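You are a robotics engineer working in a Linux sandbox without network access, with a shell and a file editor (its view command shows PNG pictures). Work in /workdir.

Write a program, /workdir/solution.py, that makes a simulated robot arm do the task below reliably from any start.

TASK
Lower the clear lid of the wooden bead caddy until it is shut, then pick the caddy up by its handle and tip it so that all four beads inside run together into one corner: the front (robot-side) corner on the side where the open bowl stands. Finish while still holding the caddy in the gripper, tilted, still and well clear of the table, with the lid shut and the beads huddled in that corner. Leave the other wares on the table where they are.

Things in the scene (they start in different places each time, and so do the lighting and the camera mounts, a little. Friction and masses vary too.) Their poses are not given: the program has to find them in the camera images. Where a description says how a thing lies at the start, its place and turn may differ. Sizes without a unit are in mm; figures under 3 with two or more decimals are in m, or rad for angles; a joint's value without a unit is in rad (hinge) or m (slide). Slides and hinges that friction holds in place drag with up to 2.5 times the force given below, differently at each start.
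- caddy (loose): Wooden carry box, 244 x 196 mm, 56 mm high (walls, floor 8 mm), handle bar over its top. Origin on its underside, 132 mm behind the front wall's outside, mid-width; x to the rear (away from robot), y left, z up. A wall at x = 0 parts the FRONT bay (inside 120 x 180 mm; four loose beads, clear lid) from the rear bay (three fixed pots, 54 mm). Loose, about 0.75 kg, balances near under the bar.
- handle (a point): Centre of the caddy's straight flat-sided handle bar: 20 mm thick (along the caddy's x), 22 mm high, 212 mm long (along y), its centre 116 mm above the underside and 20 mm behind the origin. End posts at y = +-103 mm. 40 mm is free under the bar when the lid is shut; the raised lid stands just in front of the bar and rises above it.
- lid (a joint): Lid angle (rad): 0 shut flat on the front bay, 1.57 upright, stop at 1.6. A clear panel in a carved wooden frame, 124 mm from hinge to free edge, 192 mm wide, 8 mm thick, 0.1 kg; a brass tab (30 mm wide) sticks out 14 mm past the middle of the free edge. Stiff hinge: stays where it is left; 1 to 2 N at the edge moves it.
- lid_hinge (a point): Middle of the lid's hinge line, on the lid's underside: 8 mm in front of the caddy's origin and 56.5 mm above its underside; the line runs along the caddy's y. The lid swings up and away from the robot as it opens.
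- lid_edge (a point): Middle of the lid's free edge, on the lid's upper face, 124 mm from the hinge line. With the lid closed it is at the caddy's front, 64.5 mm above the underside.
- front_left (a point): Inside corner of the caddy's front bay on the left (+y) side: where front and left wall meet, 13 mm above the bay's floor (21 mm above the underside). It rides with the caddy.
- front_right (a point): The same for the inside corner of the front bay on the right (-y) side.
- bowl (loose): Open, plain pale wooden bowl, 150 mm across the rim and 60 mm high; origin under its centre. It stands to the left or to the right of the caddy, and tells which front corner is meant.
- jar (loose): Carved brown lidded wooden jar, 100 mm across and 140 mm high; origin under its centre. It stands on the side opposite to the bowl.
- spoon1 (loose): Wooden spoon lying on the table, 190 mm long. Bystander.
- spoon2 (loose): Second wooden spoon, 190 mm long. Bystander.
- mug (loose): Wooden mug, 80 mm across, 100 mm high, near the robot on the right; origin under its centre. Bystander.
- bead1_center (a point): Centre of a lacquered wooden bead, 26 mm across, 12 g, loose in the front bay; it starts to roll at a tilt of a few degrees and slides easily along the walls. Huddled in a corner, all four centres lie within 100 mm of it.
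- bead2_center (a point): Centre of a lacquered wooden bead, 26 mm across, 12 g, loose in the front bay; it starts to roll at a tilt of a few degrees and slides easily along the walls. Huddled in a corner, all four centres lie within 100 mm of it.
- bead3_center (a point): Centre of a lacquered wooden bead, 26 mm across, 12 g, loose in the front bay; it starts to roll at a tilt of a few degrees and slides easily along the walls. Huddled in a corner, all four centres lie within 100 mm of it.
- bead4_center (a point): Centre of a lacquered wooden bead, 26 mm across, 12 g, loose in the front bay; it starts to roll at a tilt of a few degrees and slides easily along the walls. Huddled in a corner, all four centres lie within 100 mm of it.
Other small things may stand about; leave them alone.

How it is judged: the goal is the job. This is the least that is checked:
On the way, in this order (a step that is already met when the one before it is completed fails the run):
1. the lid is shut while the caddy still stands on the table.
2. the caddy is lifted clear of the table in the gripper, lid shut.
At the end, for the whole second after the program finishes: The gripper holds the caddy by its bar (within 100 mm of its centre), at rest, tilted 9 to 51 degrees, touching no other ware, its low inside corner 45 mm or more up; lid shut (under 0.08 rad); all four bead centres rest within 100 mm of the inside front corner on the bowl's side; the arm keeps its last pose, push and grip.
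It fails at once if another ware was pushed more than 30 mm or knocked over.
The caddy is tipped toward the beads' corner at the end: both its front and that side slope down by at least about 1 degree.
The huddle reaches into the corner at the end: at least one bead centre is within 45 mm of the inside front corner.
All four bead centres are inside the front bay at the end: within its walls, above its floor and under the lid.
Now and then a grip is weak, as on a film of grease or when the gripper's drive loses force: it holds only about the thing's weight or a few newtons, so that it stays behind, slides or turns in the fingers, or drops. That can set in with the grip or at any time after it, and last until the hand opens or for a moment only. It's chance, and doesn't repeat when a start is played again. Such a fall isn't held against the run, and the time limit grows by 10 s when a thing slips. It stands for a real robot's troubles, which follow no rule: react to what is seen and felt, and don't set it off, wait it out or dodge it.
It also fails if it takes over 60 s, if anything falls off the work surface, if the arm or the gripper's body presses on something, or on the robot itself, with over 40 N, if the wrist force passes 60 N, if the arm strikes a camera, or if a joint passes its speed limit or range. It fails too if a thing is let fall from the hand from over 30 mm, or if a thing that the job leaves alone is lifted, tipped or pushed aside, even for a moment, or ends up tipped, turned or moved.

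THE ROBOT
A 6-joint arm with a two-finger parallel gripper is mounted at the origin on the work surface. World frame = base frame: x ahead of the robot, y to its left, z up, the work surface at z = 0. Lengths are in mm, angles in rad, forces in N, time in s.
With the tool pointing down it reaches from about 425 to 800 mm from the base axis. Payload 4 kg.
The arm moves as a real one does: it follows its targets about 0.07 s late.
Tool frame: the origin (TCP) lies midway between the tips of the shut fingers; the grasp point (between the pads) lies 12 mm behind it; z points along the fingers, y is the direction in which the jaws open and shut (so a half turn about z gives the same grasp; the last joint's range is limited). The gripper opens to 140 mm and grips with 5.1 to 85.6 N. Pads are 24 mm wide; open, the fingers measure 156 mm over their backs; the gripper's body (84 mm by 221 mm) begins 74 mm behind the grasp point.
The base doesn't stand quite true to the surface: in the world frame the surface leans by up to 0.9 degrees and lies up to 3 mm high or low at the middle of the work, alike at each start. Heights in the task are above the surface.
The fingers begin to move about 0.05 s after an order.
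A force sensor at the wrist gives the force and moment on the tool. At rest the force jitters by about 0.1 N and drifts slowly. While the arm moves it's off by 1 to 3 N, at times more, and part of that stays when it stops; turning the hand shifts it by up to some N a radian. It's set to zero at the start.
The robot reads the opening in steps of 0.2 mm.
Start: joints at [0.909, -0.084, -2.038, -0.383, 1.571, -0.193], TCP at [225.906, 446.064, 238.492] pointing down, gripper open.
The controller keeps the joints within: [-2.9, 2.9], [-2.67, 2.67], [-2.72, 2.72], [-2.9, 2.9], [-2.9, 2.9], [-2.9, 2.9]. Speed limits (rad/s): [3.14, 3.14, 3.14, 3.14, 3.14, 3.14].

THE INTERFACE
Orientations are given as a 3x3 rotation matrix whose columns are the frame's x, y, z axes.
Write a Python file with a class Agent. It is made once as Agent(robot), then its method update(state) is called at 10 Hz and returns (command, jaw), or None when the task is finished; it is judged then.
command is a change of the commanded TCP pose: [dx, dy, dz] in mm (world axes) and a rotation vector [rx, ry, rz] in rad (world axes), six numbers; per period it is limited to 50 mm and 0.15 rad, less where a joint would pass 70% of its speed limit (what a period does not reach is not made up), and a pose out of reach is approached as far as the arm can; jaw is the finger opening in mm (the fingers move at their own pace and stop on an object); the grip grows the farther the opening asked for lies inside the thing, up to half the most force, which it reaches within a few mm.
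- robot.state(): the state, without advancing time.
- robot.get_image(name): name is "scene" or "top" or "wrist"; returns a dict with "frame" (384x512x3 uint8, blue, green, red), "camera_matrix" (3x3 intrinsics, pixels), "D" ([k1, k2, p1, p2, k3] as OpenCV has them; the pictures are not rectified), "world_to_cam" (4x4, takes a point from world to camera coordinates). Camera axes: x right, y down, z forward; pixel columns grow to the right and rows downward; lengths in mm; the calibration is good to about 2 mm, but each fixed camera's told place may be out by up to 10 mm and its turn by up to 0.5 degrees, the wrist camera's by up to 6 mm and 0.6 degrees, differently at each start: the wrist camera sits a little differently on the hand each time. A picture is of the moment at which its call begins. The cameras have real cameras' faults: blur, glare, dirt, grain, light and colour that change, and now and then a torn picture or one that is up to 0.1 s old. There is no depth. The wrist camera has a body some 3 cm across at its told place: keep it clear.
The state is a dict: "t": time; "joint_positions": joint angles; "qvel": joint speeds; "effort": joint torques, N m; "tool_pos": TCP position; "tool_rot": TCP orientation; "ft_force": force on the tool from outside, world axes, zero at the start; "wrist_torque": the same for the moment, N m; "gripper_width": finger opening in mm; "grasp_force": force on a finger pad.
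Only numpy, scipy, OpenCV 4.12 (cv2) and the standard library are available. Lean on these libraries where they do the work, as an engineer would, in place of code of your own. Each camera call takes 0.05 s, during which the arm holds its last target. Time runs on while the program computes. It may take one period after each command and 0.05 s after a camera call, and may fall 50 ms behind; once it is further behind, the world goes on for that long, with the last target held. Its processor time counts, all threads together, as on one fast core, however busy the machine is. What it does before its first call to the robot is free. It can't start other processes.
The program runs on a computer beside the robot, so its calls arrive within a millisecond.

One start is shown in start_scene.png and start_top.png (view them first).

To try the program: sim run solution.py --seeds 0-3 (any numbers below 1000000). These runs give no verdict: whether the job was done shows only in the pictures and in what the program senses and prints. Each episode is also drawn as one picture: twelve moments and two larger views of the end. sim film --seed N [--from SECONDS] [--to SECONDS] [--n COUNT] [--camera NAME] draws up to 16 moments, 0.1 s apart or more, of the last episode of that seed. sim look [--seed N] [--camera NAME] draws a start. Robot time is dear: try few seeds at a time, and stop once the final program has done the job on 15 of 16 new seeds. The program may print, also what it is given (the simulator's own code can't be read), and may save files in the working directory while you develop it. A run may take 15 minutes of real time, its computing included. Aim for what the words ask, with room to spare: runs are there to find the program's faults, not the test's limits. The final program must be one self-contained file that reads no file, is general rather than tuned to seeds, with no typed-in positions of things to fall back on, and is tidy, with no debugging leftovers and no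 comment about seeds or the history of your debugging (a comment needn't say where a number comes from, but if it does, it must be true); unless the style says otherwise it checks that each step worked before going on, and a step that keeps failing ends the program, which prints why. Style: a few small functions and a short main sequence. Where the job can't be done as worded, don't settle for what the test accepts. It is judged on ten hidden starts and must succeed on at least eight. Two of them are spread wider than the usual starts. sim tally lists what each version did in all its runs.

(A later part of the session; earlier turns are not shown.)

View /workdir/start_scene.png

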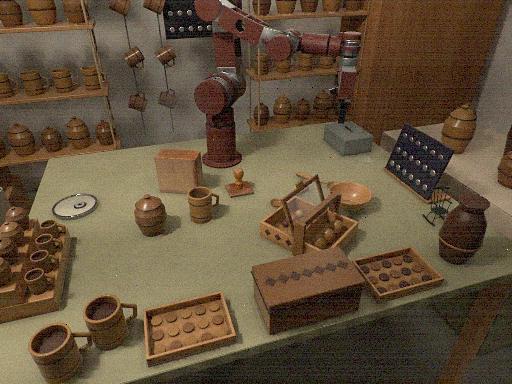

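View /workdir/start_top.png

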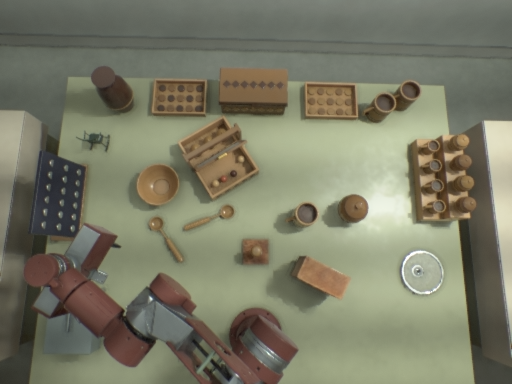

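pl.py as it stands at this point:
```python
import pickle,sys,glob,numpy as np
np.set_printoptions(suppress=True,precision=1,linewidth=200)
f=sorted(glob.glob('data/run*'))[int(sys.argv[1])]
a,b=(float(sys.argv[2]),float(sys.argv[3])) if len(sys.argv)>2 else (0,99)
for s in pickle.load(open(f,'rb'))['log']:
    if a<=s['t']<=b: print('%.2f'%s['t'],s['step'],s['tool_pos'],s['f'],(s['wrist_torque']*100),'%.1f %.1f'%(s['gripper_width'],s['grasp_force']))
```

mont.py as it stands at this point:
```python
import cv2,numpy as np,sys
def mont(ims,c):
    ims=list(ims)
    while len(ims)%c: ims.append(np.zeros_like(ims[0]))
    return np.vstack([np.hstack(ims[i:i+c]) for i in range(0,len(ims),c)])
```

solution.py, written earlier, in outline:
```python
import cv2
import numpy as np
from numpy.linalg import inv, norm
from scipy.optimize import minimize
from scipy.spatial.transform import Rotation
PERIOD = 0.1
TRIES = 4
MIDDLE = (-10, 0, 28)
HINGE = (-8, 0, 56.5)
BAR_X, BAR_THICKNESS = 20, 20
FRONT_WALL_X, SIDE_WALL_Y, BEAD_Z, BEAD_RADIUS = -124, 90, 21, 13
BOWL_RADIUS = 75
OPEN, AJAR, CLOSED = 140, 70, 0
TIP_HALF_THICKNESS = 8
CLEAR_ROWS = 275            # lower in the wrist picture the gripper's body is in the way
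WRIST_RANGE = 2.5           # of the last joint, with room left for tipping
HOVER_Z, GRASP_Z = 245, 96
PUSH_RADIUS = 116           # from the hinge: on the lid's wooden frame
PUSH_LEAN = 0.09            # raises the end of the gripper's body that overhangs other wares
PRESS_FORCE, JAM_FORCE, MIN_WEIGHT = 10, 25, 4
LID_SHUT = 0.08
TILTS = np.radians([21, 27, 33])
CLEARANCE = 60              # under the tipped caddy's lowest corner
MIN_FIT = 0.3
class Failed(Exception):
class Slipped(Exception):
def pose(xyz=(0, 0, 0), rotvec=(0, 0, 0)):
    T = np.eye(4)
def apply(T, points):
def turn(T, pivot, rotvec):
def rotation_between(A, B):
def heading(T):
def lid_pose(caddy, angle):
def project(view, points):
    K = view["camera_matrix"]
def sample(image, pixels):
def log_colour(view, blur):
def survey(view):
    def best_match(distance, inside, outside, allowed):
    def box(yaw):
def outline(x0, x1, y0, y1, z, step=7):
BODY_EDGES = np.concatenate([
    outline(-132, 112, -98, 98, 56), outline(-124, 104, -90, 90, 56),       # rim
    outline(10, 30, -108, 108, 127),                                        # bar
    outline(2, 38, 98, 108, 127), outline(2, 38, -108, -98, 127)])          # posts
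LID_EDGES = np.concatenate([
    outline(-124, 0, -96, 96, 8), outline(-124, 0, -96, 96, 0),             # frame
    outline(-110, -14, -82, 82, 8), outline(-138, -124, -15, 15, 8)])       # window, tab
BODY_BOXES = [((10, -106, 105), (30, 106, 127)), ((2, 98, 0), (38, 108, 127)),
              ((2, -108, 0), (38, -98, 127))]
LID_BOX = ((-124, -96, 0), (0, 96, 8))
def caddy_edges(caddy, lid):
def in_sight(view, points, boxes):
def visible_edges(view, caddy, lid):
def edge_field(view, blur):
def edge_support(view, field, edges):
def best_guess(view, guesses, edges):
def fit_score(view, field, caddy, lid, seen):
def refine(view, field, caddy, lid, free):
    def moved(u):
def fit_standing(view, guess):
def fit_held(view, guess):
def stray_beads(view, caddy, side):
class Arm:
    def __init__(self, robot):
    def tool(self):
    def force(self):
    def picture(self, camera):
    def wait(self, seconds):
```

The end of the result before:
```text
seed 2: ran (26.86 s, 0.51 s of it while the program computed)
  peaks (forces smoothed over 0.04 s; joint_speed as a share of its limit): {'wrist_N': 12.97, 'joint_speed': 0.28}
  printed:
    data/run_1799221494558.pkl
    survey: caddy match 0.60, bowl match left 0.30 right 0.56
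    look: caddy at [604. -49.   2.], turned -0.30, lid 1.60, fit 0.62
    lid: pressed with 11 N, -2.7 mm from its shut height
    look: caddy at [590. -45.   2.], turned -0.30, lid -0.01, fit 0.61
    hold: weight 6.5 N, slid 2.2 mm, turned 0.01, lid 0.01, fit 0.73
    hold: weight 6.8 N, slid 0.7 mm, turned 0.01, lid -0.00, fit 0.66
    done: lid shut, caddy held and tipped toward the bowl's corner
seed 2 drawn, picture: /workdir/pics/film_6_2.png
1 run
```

View /workdir/pics/film_6_2.png

```bash
cd /workdir; python3 pl.py -1 7.5 30; cat > dv.py <<'E'
import pickle,sys,glob,numpy as np,cv2
from solution import *
from mont import mont
def draw(view,P,lid,k=2):
    im=cv2.resize(view['frame'],None,fx=k,fy=k,interpolation=cv2.INTER_CUBIC)
    for p in project(view,caddy_edges(P,lid)[visible_edges(view,P,lid),0]): cv2.circle(im,tuple(np.round((p+.5)*k-.5).astype(int).tolist()),1,(255,255,0),-1)
    return im[:300*k]
if __name__=='__main__':
  ims=[]
  for i in sys.argv[1:]:
    for v in pickle.load(open(sorted(glob.glob('data/run*'))[int(i)],'rb'))['views']:
        if v['name']!='wrist': continue
        P,lid,q=fit_standing(v,v['caddy']) if v['grip'] is None else fit_held(v,v['tool']@v['grip'])
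        ims.append(draw(v,P,lid))
  cv2.imwrite('m.png',mont(ims,2))
E
python3 dv.py -1
```

View /workdir/m.png

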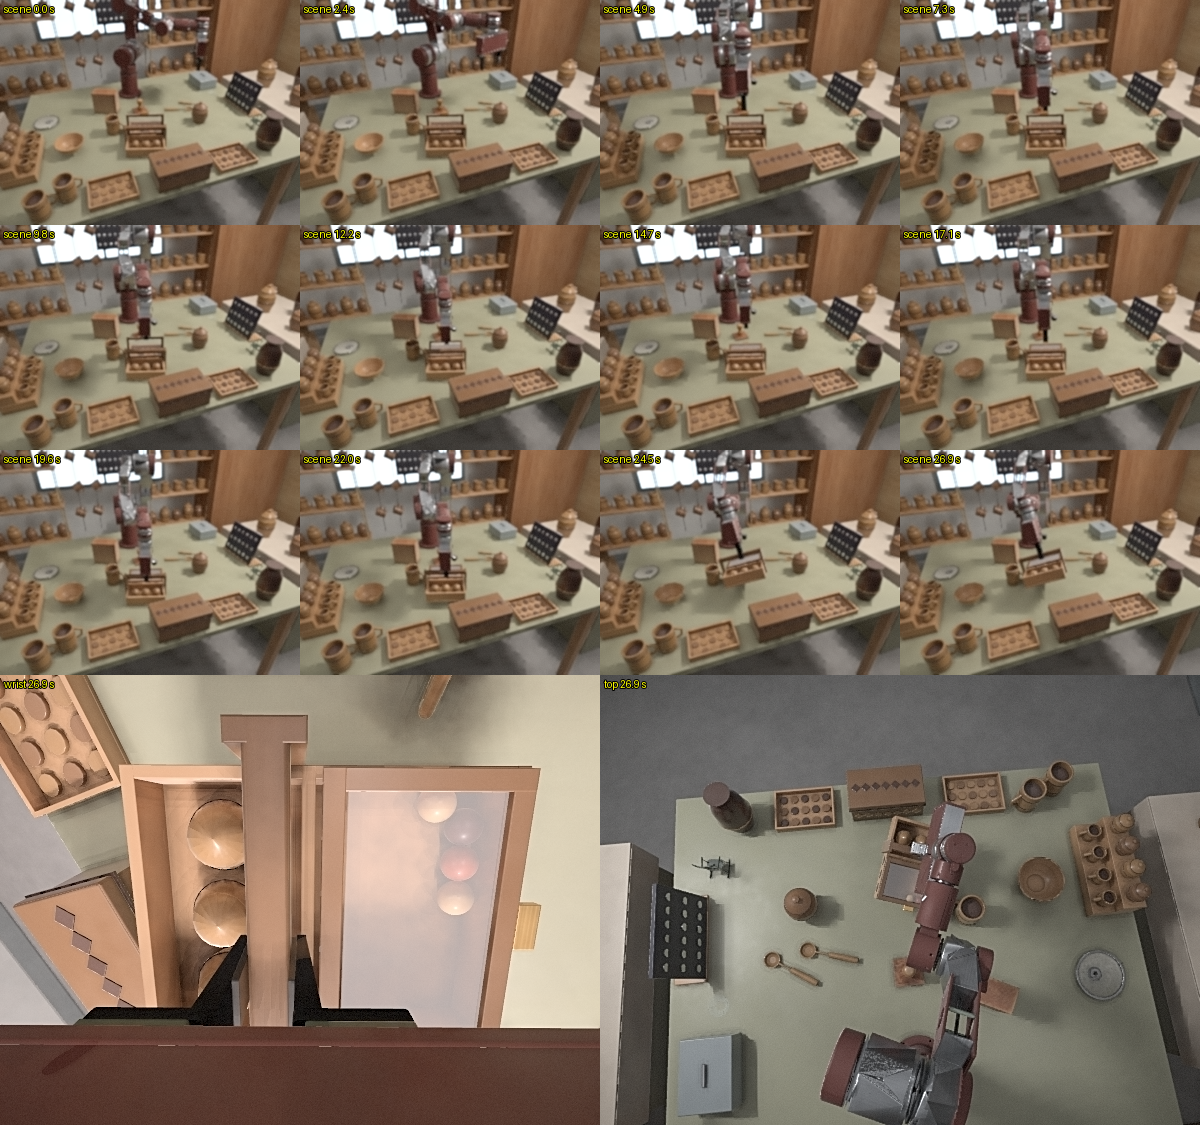

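```text
7.55 shut_lid/sweep_lid/move/follow [636.8 -59.9 230.2] [ 0.  -0.   0.1] [-7.9 -9.6 -0.3] 0.5 0.0
7.65 shut_lid/sweep_lid/move/follow [636.8 -59.9 229.8] [-0.2 -0.4  0.3] [-8.1 -7.7  0.2] 0.5 0.0
7.75 shut_lid/sweep_lid/move/follow [637.6 -59.8 225.6] [ 0.6 -0.1  0.8] [-7.8 -9.8  0.1] 0.5 0.0
7.85 shut_lid/sweep_lid/move/follow [636.9 -59.6 213.8] [-0.7 -1.1 -0.1] [ -7.9 -10.2  -0.3] 0.5 0.0
7.95 shut_lid/sweep_lid/move/follow [636.1 -59.4 200.1] [-0.5 -0.5 -0.2] [-7.7 -9.8 -0.1] 0.5 0.0
8.05 shut_lid/sweep_lid/move/follow [635.9 -59.3 187.3] [0.3 0.5 0.4] [-9.1 -8.8  0.1] 0.5 0.0
8.15 shut_lid/sweep_lid/move/follow [635.4 -59.1 176. ] [ 0.4 -0.8 -0.6] [-7.8 -8.8  0.4] 0.5 0.0
8.25 shut_lid/sweep_lid/move/follow [635.3 -59.2 169.3] [-0.1  0.3 -1.3] [-8.8 -8.2  0.2] 0.5 0.0
8.35 shut_lid/sweep_lid/move/follow [636.1 -59.2 168.7] [ 0.4  0.1 -0.4] [-7.9 -9.  -1. ] 0.5 0.0
8.45 shut_lid/sweep_lid/move/follow [636.5 -59.2 169.3] [ 1.1 -0.4 -0. ] [-7.3 -9.1 -1.1] 0.5 0.0
8.55 shut_lid/sweep_lid/follow [636.4 -59.3 169. ] [ 0.6 -0.2 -0.6] [-7.9 -9.1  0.6] 0.5 0.0
8.65 shut_lid/sweep_lid/follow [636.4 -59.2 169.3] [ 0.6 -0.4 -0.4] [-8.5 -9.7  0.7] 0.5 0.0
8.75 shut_lid/sweep_lid/follow [635.7 -59.1 169.6] [ 0.7 -0.4 -0.7] [-9.1 -9.5  1.6] 0.5 0.0
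8.85 shut_lid/sweep_lid/follow [634.  -58.6 170.1] [ 0.3 -0.1  0.1] [-7.9 -9.  -0.5] 0.5 0.0
8.95 shut_lid/sweep_lid/follow [631.6 -57.8 170.9] [ 0.2 -0.  -0.7] [-9.  -9.9  0.2] 0.5 0.0
9.05 shut_lid/sweep_lid/follow [628.5 -56.8 171.7] [ 0.4 -0.5  0. ] [ -9.1 -10.5   0.3] 0.5 0.0
9.15 shut_lid/sweep_lid/follow [624.7 -55.6 172.6] [ 0.9 -1.  -0.6] [ -8.3 -10.4   0.3] 0.5 0.0
9.25 shut_lid/sweep_lid/follow [620.2 -54.3 173.4] [ 0.9  0.2 -0.5] [-9.7 -9.2 -0.4] 0.5 0.0
9.35 shut_lid/sweep_lid/follow [615.2 -52.7 174.1] [1.  0.3 0.5] [-8.4 -8.3 -0. ] 0.5 0.0
9.45 shut_lid/sweep_lid/follow [609.6 -50.9 174.6] [ 0.6 -0.2  0.1] [-8.4 -9.3 -0.5] 0.5 0.0
9.55 shut_lid/sweep_lid/follow [603.6 -49.2 174.7] [ 2.3 -0.5 -1.5] [-20.4 -48.8  -0. ] 0.5 0.8
9.65 shut_lid/sweep_lid/follow [597.2 -47.2 174.6] [ 2.7 -1.4 -0.3] [-19.9 -45.5   1.1] 0.5 0.8
9.75 shut_lid/sweep_lid/follow [590.7 -45.1 174.4] [ 2.3 -1.1  0.9] [-19.  -43.7   0.7] 0.5 0.9
9.85 shut_lid/sweep_lid/follow [584.1 -43.  174. ] [ 2.2 -0.7  2. ] [-19.4 -39.6   0.8] 0.5 0.9
9.95 shut_lid/sweep_lid/follow [576.8 -40.7 172.3] [ 1.8 -0.8  2. ] [-17.7 -35.4   0.6] 0.5 0.9
10.05 shut_lid/sweep_lid/follow [569.5 -38.4 170.1] [ 1.9 -0.5  3. ] [-17.2 -30.6   0.9] 0.5 0.9
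10.15 shut_lid/sweep_lid/follow [562.2 -36.1 167.3] [ 1.1 -0.6  2. ] [-14.9 -28.    0.2] 0.5 0.9
10.25 shut_lid/sweep_lid/follow [555.1 -33.8 163.9] [ 1.2 -1.5  2.5] [-14.  -22.3  -0. ] 0.5 0.9
10.35 shut_lid/sweep_lid/follow [548.1 -31.6 159.9] [ 1.  -0.5  2.2] [-13.  -18.5   0.1] 0.5 0.9
10.45 shut_lid/sweep_lid/follow [541.4 -29.5 155.5] [ 0.7 -0.2  2.4] [-11.6 -14.4   0.4] 0.5 0.9
10.55 shut_lid/sweep_lid/follow [535.  -27.5 150.5] [1.  0.1 2.2] [-8.  -9.4  0.4] 0.5 0.9
10.65 shut_lid/sweep_lid/follow [529.  -25.6 144.8] [1.3 0.4 2.1] [-6.2 -4.7 -0.3] 0.5 0.9
10.75 shut_lid/sweep_lid/follow [523.1 -23.8 138.3] [0.7 0.2 2.2] [-4.2 -0.6  0.8] 0.5 0.9
10.85 shut_lid/sweep_lid/follow [517.9 -22.2 131.9] [-0.1 -0.4  2.4] [-2.4  2.7  1. ] 0.5 0.9
10.95 shut_lid/sweep_lid/follow [513.8 -20.9 126.4] [ 0.3 -0.2  2.7] [-3.9  6.2  0.5] 0.5 0.8
11.05 shut_lid/sweep_lid/follow [510.  -19.8 120.3] [-0.1  0.8  3. ] [-0.3  9.2 -1. ] 0.5 0.8
11.15 shut_lid/sweep_lid/follow [506.4 -18.7 113.9] [-0.5  0.8  1.7] [ 1.5 12.6  0.2] 0.5 0.8
11.25 shut_lid/sweep_lid/follow [503.6 -17.8 108. ] [-1.1  0.4  1.9] [ 3.1 14.7  0.5] 0.5 0.8
11.35 shut_lid/sweep_lid/follow [501.2 -17.1 102.4] [-1.2  0.2  1.5] [ 4.  20.5  0.6] 0.5 0.8
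11.45 shut_lid/sweep_lid/follow [499.3 -16.5  97.3] [-0.9  0.3  2.1] [ 5.3 23.2 -0.2] 0.5 0.8
11.55 shut_lid/sweep_lid/follow [497.8 -16.1  92.7] [-0.9  0.5  2.1] [ 6.4 24.1 -0.4] 0.5 0.8
11.65 shut_lid/sweep_lid/follow [496.8 -15.7  88.8] [-0.9  0.   1.7] [ 6.4 25.8 -0.2] 0.5 0.8
11.75 shut_lid/sweep_lid/follow [495.9 -15.5  85.5] [-0.4  0.7  2. ] [ 7.7 26.2 -0.2] 0.5 0.8
11.85 shut_lid/sweep_lid/follow [495.4 -15.3  82.9] [-0.6  0.2  1.9] [ 8.6 26.7  0.3] 0.5 0.8
11.95 shut_lid/sweep_lid/follow [495.  -15.2  81.1] [-0.8  0.5  2.2] [ 8.7 27.  -1.2] 0.5 0.8
12.05 shut_lid/sweep_lid/follow [494.8 -15.1  80.2] [-0.5  0.3  1.5] [ 8.8 25.6  0.2] 0.5 0.7
12.15 shut_lid/sweep_lid/follow [494.9 -15.2  80.1] [-0.2  0.5  1.1] [ 4.9 13.7  0.1] 0.5 0.5
12.25 shut_lid/sweep_lid/follow [494.9 -15.3  80.1] [ 0.8 -0.1 -0. ] [ -8.  -10.8  -0.2] 0.5 0.1
12.35 shut_lid/sweep_lid/feel_down/follow [494.9 -15.3  80.1] [ 0.9 -0.3 -0. ] [ -6.3 -11.1   0.1] 0.5 0.1
12.45 shut_lid/sweep_lid/feel_down/follow [495.1 -15.3  79.9] [-0.6  0.   1.8] [-0.2 24.2 -0.2] 0.5 0.7
12.55 shut_lid/sweep_lid/feel_down/follow [494.9 -15.2  78.5] [-0.6 -0.2  1.3] [ 3.2 22.7  0.2] 0.5 0.7
12.65 shut_lid/sweep_lid/feel_down/follow [494.7 -15.1  77.1] [-1.2  0.   1.7] [ 3.8 27.   1.4] 0.5 0.8
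12.75 shut_lid/sweep_lid/feel_down/follow [494.8 -15.2  76. ] [-0.6  0.3  1.7] [ 3.  24.8  0.4] 0.5 0.7
12.85 shut_lid/sweep_lid/feel_down/follow [494.9 -15.2  74.8] [-1.3  0.5  2.1] [ 3.3 23.7  0.6] 0.5 0.8
12.95 shut_lid/sweep_lid/feel_down/follow [494.9 -15.1  73.7] [-0.6 -0.1  1.7] [ 4.1 23.1  0.6] 0.5 0.8
13.05 shut_lid/sweep_lid/feel_down/follow [494.9 -15.1  72.5] [-0.7  0.6  1.7] [ 3.7 23.6  0.4] 0.5 0.9
13.15 shut_lid/sweep_lid/feel_down/follow [494.8 -15.1  71.3] [-1.   0.3  2. ] [ 5.  28.7  0.8] 0.5 0.9
13.25 shut_lid/sweep_lid/feel_down/follow [494.8 -15.1  70.1] [-1.6  0.8  2.3] [ 5.4 31.2  0.5] 0.5 0.9
13.35 shut_lid/sweep_lid/feel_down/follow [494.8 -15.1  68.9] [-1.3  0.3  1.3] [ 6.3 32.5  0.3] 0.5 0.9
13.45 shut_lid/sweep_lid/feel_down/follow [494.8 -15.1  67.8] [-1.9  0.2  1.8] [ 7.2 32.4  0.2] 0.5 0.9
13.55 shut_lid/sweep_lid/feel_down/follow [494.8 -15.1  66.6] [-1.7  0.6  1.6] [ 6.8 35.1  0.4] 0.5 0.9
13.65 shut_lid/sweep_lid/feel_down/follow [494.8 -15.1  65.4] [-1.2  0.7  1.9] [ 8.7 39.1 -0.1] 0.5 0.9
13.75 shut_lid/sweep_lid/feel_down/follow [494.8 -15.1  64.3] [-1.5  0.6  1.5] [ 8.6 39.5  0.6] 0.5 0.9
13.85 shut_lid/sweep_lid/feel_down/follow [495.5 -15.2  63.8] [-2.1  0.2  5.6] [13.4 64.4  0.1] 0.5 2.9
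13.95 shut_lid/sweep_lid/rise_to/move/follow [496.5 -15.4  63.7] [-4.3  1.3 11.4] [ 28.1 113.3   0.2] 0.5 5.9
14.05 shut_lid/sweep_lid/rise_to/move/follow [496.2 -15.5  64. ] [ 2.7 -0.   1. ] [ -8.8 -37.1  -0.1] 0.5 0.3
14.15 shut_lid/sweep_lid/rise_to/move/follow [491.4 -14.4  67.6] [-0.4 -0.1 -2.8] [-6.9  3.5  0.5] 0.5 0.0
14.25 shut_lid/sweep_lid/rise_to/move/follow [492.8 -14.8  84.2] [ 0.1 -0.5 -1. ] [-12.3  -9.1  -0.3] 0.5 0.0
14.35 shut_lid/sweep_lid/rise_to/move/follow [493.4 -14.8 105.1] [ 0.1 -0.7 -1.3] [ -7.8 -11.5   0.2] 0.5 0.0
14.45 shut_lid/sweep_lid/rise_to/move/follow [493.8 -14.8 128.5] [ 0.6  0.1 -0.2] [ -3.8 -11.9  -0.1] 0.5 0.0
14.55 shut_lid/sweep_lid/rise_to/move/follow [494.2 -14.9 152.1] [-0.3  0.4 -0.7] [ -6.7 -13.6  -0.1] 0.5 0.0
14.65 shut_lid/sweep_lid/rise_to/move/follow [494.5 -14.9 173.5] [0.3 0.9 1.4] [ -6.1 -12.3  -0.3] 0.5 0.0
14.75 shut_lid/sweep_lid/rise_to/move/follow [494.8 -15.  190.4] [1.  0.1 1.8] [ -5.9 -14.2   0.1] 0.5 0.0
14.85 shut_lid/sweep_lid/rise_to/move/follow [495.2 -15.1 200.6] [0.8 0.3 1.2] [ -6.9 -12.2  -0.4] 0.5 0.0
14.95 shut_lid/sweep_lid/rise_to/move/follow [494.5 -15.1 202.3] [ 0.4 -0.1  0.4] [ -7.9 -11.7  -0.8] 0.5 0.0
15.05 shut_lid/sweep_lid/rise_to/move/follow [494.  -14.9 201.6] [ 0.2  0.3 -0.3] [-7.3 -9.9  0.5] 0.5 0.0
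15.15 shut_lid/look/move/follow [494.2 -15.  201.9] [-0.2  0.3 -0. ] [ -9.3 -10.   -1.2] 0.5 0.0
15.25 shut_lid/look/move/follow [496.  -15.2 202.6] [-0.6  1.  -0.9] [-3.2 -5.7  0.3] 5.2 0.0
15.35 shut_lid/look/move/follow [503.8 -17.1 205.6] [-0.6  1.4  0.1] [ 2.  -3.9 -1. ] 24.6 0.0
15.45 shut_lid/look/move/follow [518.2 -21.7 210.6] [-0.1 -0.   0.6] [-5.3 -4.4  0.1] 46.5 0.0
15.55 shut_lid/look/move/follow [536.8 -27.5 216.9] [-0.1  0.4 -0. ] [-4.9 -3.3 -0.8] 68.9 0.0
15.65 shut_lid/look/move/follow [557.7 -34.2 223.8] [1.  0.3 0. ] [-5.8 -3.8  0.6] 91.2 0.0
15.75 shut_lid/look/move/follow [578.7 -40.9 230.8] [0.  0.8 0.7] [-7.9 -3.4  0.5] 113.3 0.0
15.85 shut_lid/look/move/follow [597.8 -47.  237.1] [0.3 0.2 0.8] [-8.1 -1.1 -0.3] 134.1 0.0
15.95 shut_lid/look/move/follow [612.8 -51.8 241.9] [ 1.9 -0.7  0.5] [-10.   -1.4   1.1] 139.3 0.0
16.05 shut_lid/look/move/follow [621.5 -54.7 244.7] [ 0.7 -0.6  0.2] [-9.2 -2.6 -0.2] 140.0 0.0
16.15 shut_lid/look/move/follow [623.6 -55.2 245.7] [ 0.1 -0.3 -0.4] [-6.6  2.6 -0.4] 140.0 0.0
16.25 shut_lid/look/move/follow [623.5 -55.1 246.1] [ 0.4 -0.1 -0.6] [-3.5  3.9  0.5] 140.0 0.0
16.35 grasp/move/follow [623.7 -55.2 247. ] [0.8 0.  0.2] [-5.7  1.2  1.7] 140.0 0.0
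16.86 grasp/move/follow [623.8 -55.5 246.9] [ 0.2 -0.6  1. ] [-4.8  1.3  1.1] 135.2 0.0
16.96 grasp/move/follow [623.5 -55.4 239.7] [1.4 0.5 2. ] [-6.1 -2.9 -0.4] 115.8 0.0
17.06 grasp/move/follow [620.5 -54.6 221.7] [1.4 0.8 0.9] [-4.6  0.7 -0.5] 93.9 0.0
17.16 grasp/move/follow [617.1 -53.8 200.6] [-1.1 -0.1  1. ] [-3.7  2.3  1.8] 74.6 0.0
17.26 grasp/move/follow [613.7 -53.  179.5] [ 0.6  0.8 -0.7] [-4.   1.1 -0.5] 70.5 0.0
17.36 grasp/move/follow [610.6 -52.3 161.2] [-0.   1.1 -1.5] [-4.8  5.4  0.1] 70.0 0.0
17.46 grasp/move/follow [608.4 -51.7 149.6] [-0.3  0.1 -3.2] [-3.2  8.2 -0.5] 70.0 0.0
17.56 grasp/move/follow [609.  -51.9 147.9] [ 0.5  0.  -0.7] [-5.1  3.2 -0.2] 70.0 0.0
17.66 grasp/move/follow [609.9 -52.  149.1] [ 0.5 -0.3  0.2] [-4.3 -0.9 -0.5] 70.0 0.0
17.76 grasp/tare [609.7 -52.  148.8] [ 0.4 -0.2 -0.5] [-4.6  2.2 -0.4] 70.0 0.0
17.86 grasp/tare [609.8 -52.  148.9] [-0.2 -0.   0.2] [-3.7  1.8 -1. ] 70.0 0.0
17.96 grasp/tare [609.8 -51.9 148.9] [ 0.1 -0.2 -0.2] [-4.1  2.  -0.2] 70.0 0.0
18.06 grasp/move/follow [609.7 -51.8 148.8] [ 0.1  0.1 -0.1] [-4.1  3.7  0.4] 70.0 0.0
18.16 grasp/move/follow [610.1 -51.8 149.1] [ 0.8 -0.1  0.4] [-3.7  2.9  0.1] 70.0 0.0
18.26 grasp/move/follow [610.7 -51.8 147.7] [1.1 0.4 1.5] [-4.   0.2 -0.9] 70.0 0.0
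18.36 grasp/move/follow [610.  -51.7 141.8] [ 0.4 -0.1  0.5] [-5.2  0.9 -0.1] 70.0 0.0
18.46 grasp/move/follow [609.6 -51.6 134.8] [0.6 0.5 0.3] [-4.3  0.7  0.7] 70.0 0.0
18.56 grasp/move/follow [609.6 -51.5 127.4] [ 0.3  0.7 -0.2] [-4.2  2.4  0.7] 70.0 0.0
18.66 grasp/move/follow [609.4 -51.4 119.6] [ 0.6 -0.4  0.3] [-4.4  4.3  0.5] 70.0 0.0
18.76 grasp/move/follow [609.3 -51.4 112.2] [ 0.3  0.6 -0.3] [-4.3  1.   0.2] 70.0 0.0
18.86 grasp/move/follow [609.3 -51.3 105.9] [ 0.6  0.5 -0.4] [-4.5  3.4  0.3] 70.0 0.0
18.96 grasp/move/follow [609.2 -51.3 100.9] [ 0.3  0.7 -0.5] [-5.4  2.3 -0.1] 70.0 0.0
19.06 grasp/move/follow [609.1 -51.2  98.1] [-0.2 -0.1 -0.7] [-4.6  2.9 -0.3] 70.0 0.0
19.16 grasp/move/follow [609.4 -51.3  97.8] [-0.1  0.3 -0.3] [-5.5  2.4 -0.7] 70.0 0.0
19.26 grasp/move/follow [609.6 -51.3  98. ] [ 0.1 -0.1  0.1] [-3.3  2.1 -0.7] 70.0 0.0
19.36 grasp/set_jaw/wait [609.6 -51.3  98. ] [ 0.3  0.1 -0.3] [-4.2  1.4 -0.3] 70.0 0.0
19.46 grasp/set_jaw/wait [609.5 -51.3  97.9] [ 0.6  0.2 -0.4] [-4.9  2.4 -0.3] 65.2 0.0
19.56 grasp/set_jaw/wait [609.5 -51.2  98. ] [ 0.4  0.2 -0.4] [-5.4  1.1 -0.7] 45.8 0.0
19.66 grasp/set_jaw/wait [609.5 -51.3  97.9] [ 0.3  0.2 -0.3] [-5.   2.5 -0.3] 35.6 0.0
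19.76 grasp/set_jaw/wait [609.5 -51.2  97.9] [0.3 0.  0.1] [-4.1  0.9 -0.5] 34.2 0.0
19.86 grasp/set_jaw/wait [609.5 -51.3  97.9] [ 0.2  0.  -0.3] [-4.2  1.1  0.6] 34.0 0.0
19.96 grasp/tare [609.5 -51.3  97.9] [ 0.4  0.4 -0.3] [-4.5  2.1 -0.2] 34.0 0.0
20.06 grasp/tare [609.5 -51.2  97.9] [ 0.3  0.2 -0.3] [-5.6  0.2 -0.4] 34.0 0.0
20.16 grasp/tare [609.4 -51.3  97.8] [ 0.2  0.2 -0.4] [-4.8  1.7 -0.6] 34.0 0.0
20.26 grasp/set_jaw/wait [609.4 -51.2  97.9] [-0.1 -0.1  0.1] [-5.6  1.8 -0.9] 34.0 0.0
20.36 grasp/set_jaw/wait [609.5 -51.2  97.9] [-0.2  0.   0. ] [-5.8  1.2  0.7] 29.2 0.0
20.46 grasp/set_jaw/wait [609.6 -51.3  98.1] [-0.9  0.   1.1] [-9.9  8.1  0.4] 19.8 42.8
20.56 grasp/set_jaw/wait [609.6 -51.3  98.1] [-0.8 -0.1  1.6] [-7.8  9.5  0.5] 19.8 42.8
20.66 lift/carry/follow [609.6 -51.3  98. ] [-0.9 -0.1  1.5] [-8.1  9.9  1.6] 19.8 42.8
20.76 lift/carry/follow [609.5 -51.3  98. ] [ 1.8 -0.3 -1.3] [-16.7 -50.9   1.7] 19.8 42.8
20.86 lift/carry/follow [608.5 -51.   98. ] [ 0.7 -0.8 -4.6] [-18.7 -51.4   1.2] 19.8 42.9
20.96 lift/carry/follow [607.1 -50.6  98.9] [ 0.1 -0.5 -6.9] [-4.  -0.1 -0.2] 19.8 42.8
21.06 lift/carry/follow [607.3 -50.6 102.1] [-0.1  0.8 -7.2] [-3.7 -9.4 -1. ] 19.8 42.8
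21.16 lift/carry/follow [608.8 -51.  107.6] [-0.  -0.5 -6.9] [ -7.8 -18.9   1.3] 19.8 42.8
21.26 lift/carry/follow [609.1 -51.  111.7] [-0.2  0.6 -6.8] [ -5.5 -15.6  -0.4] 19.8 42.8
21.36 lift/carry/follow [609.1 -51.1 115.3] [-0.1 -0.  -6.4] [ -7.2 -13.    0.4] 19.8 42.8
21.46 lift/carry/follow [609.4 -51.1 118.8] [ 0.1 -0.4 -6.4] [ -5.8 -15.4   0.8] 19.8 42.8
21.56 lift/carry/follow [609.5 -51.1 121.3] [ 0.2 -0.3 -6.6] [ -6.7 -15.7   0.5] 19.8 42.8
21.66 lift/carry/follow [609.5 -51.1 122.7] [ 0.3 -0.3 -6.1] [ -6.4 -15.2   0.1] 19.8 42.8
21.76 lift/carry/follow [609.4 -51.2 122.9] [ 0.4 -0.2 -6.5] [ -7.4 -13.8   0.9] 19.8 42.8
21.86 lift/carry/follow [609.3 -51.1 122.7] [ 0.3 -0.4 -6.6] [ -7.  -11.4   0.9] 19.8 42.8
21.96 gather_beads/carry/follow [609.4 -51.2 122.9] [ 0.5 -0.6 -6.5] [ -6.3 -13.   -0.3] 19.8 42.8
22.21 gather_beads/carry/follow [609.3 -51.1 123. ] [ 0.5 -0.2 -6.8] [-5.1 -9.8 -0.4] 19.8 42.8
22.31 gather_beads/carry/follow [609.3 -50.9 124.4] [ 0.5  0.3 -7. ] [  1.6 -14.9  -0.9] 19.8 42.8
22.41 gather_beads/carry/follow [608.7 -51.4 127. ] [ 0.2 -0.9 -6.5] [-6.4 -7.8 -0.4] 19.8 42.8
22.51 gather_beads/carry/follow [607.7 -52.  130.5] [ 0.1  0.  -7.1] [-8.4 -3.1  0.8] 19.8 42.8
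22.61 gather_beads/carry/follow [606.7 -52.7 135.1] [ 0.3 -0.8 -6.7] [-10.8   2.    0.6] 19.8 42.8
22.71 gather_beads/carry/follow [605.4 -53.5 140.3] [ 0.   0.1 -6.3] [-14.2   7.9  -1.1] 19.8 42.8
22.81 gather_beads/carry/follow [604.  -54.3 146.1] [ 0.2 -0.1 -7. ] [-18.2  13.3  -0.5] 19.8 42.8
22.91 gather_beads/carry/follow [602.5 -55.2 152.4] [-0.1 -0.7 -6.9] [-21.1  20.7   0.1] 19.8 42.8
23.01 gather_beads/carry/follow [600.9 -56.1 159. ] [-0.5 -0.1 -6.9] [-26.   27.1  -1.4] 19.8 42.8
23.11 gather_beads/carry/follow [599.2 -57.  165.7] [-0.3 -0.7 -6.8] [-28.8  36.9   2.5] 19.8 42.8
23.21 gather_beads/carry/follow [597.5 -57.9 172.4] [ 0.9  0.1 -6.8] [-35.9  44.1  -2.2] 19.8 42.8
23.31 gather_beads/carry/follow [595.8 -58.8 178.9] [ 0.3 -0.2 -6.5] [-37.4  50.5   0.5] 19.8 42.8
23.41 gather_beads/carry/follow [594.1 -59.7 185.4] [ 0.7  0.  -6.9] [-42.3  57.   -0.6] 19.8 42.8
23.51 gather_beads/carry/follow [592.6 -60.5 191.3] [-0.1 -0.4 -6. ] [-46.   65.3  -0.5] 19.8 42.8
23.61 gather_beads/carry/follow [591.1 -61.3 196.8] [ 1.   0.  -6.5] [-50.5  72.3  -1.6] 19.8 42.8
23.71 gather_beads/carry/follow [589.9 -62.  201.7] [ 0.3 -0.1 -6.6] [-53.7  78.    0.1] 19.8 42.8
23.81 gather_beads/carry/follow [588.7 -62.6 205.8] [-0.1 -0.8 -6. ] [-55.8  82.9   0.1] 19.8 42.8
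23.91 gather_beads/carry/follow [587.9 -63.1 209.1] [-0.2 -0.2 -6.3] [-60.4  86.   -2.1] 19.8 42.8
24.01 gather_beads/carry/follow [587.2 -63.3 211.4] [ 0.2 -0.4 -7.1] [-61.1  89.3  -0.6] 19.8 42.8
24.11 gather_beads/carry/follow [586.9 -63.5 212.7] [ 0.4 -0.  -6.2] [-61.9  91.2  -1.1] 19.8 42.8
24.21 gather_beads/carry/follow [586.8 -63.5 212.9] [ 0.3 -0.1 -6.5] [-61.3  93.1  -0.4] 19.8 42.8
24.31 gather_beads/carry/follow [586.8 -63.4 212.8] [ 0.3 -0.3 -6.9] [-59.7  93.7  -0.1] 19.8 42.8
24.41 gather_beads/wait [586.8 -63.4 213. ] [ 0.3 -0.3 -6.6] [-60.4  92.2   0.1] 19.8 42.8
24.51 gather_beads/wait [586.8 -63.4 212.9] [ 0.4 -0.3 -6.7] [-60.1  92.3  -0.6] 19.8 42.8
24.61 gather_beads/wait [586.8 -63.4 212.9] [ 0.4 -0.3 -6.7] [-59.8  93.8   0.1] 19.8 42.8
24.71 gather_beads/wait [586.8 -63.4 212.9] [ 0.  -0.4 -6.4] [-59.8  94.3   0. ] 19.8 42.8
24.81 gather_beads/wait [586.8 -63.4 212.9] [ 0.3 -0.2 -6.6] [-59.6  92.7  -0.5] 19.8 42.8
24.91 gather_beads/wait [586.8 -63.4 212.9] [ 0.3 -0.2 -6.5] [-60.3  93.2  -1. ] 19.8 42.8
25.01 gather_beads/wait [586.8 -63.4 212.9] [ 0.3 -0.3 -6.3] [-60.   94.    0.5] 19.8 42.8
25.11 gather_beads/wait [586.8 -63.4 212.9] [ 0.5 -0.3 -6.7] [-60.2  92.7  -1.1] 19.8 42.8
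25.21 gather_beads/wait [586.8 -63.4 212.9] [ 0.3 -0.4 -6.6] [-60.2  94.1   0.2] 19.8 42.8
25.31 gather_beads/wait [586.8 -63.4 212.9] [ 0.5 -0.3 -6.9] [-60.6  93.2  -0.4] 19.8 42.8
25.41  [586.8 -63.4 212.9] [ 0.1 -0.2 -6.8] [-59.6  94.7   0.2] 19.8 42.8
```

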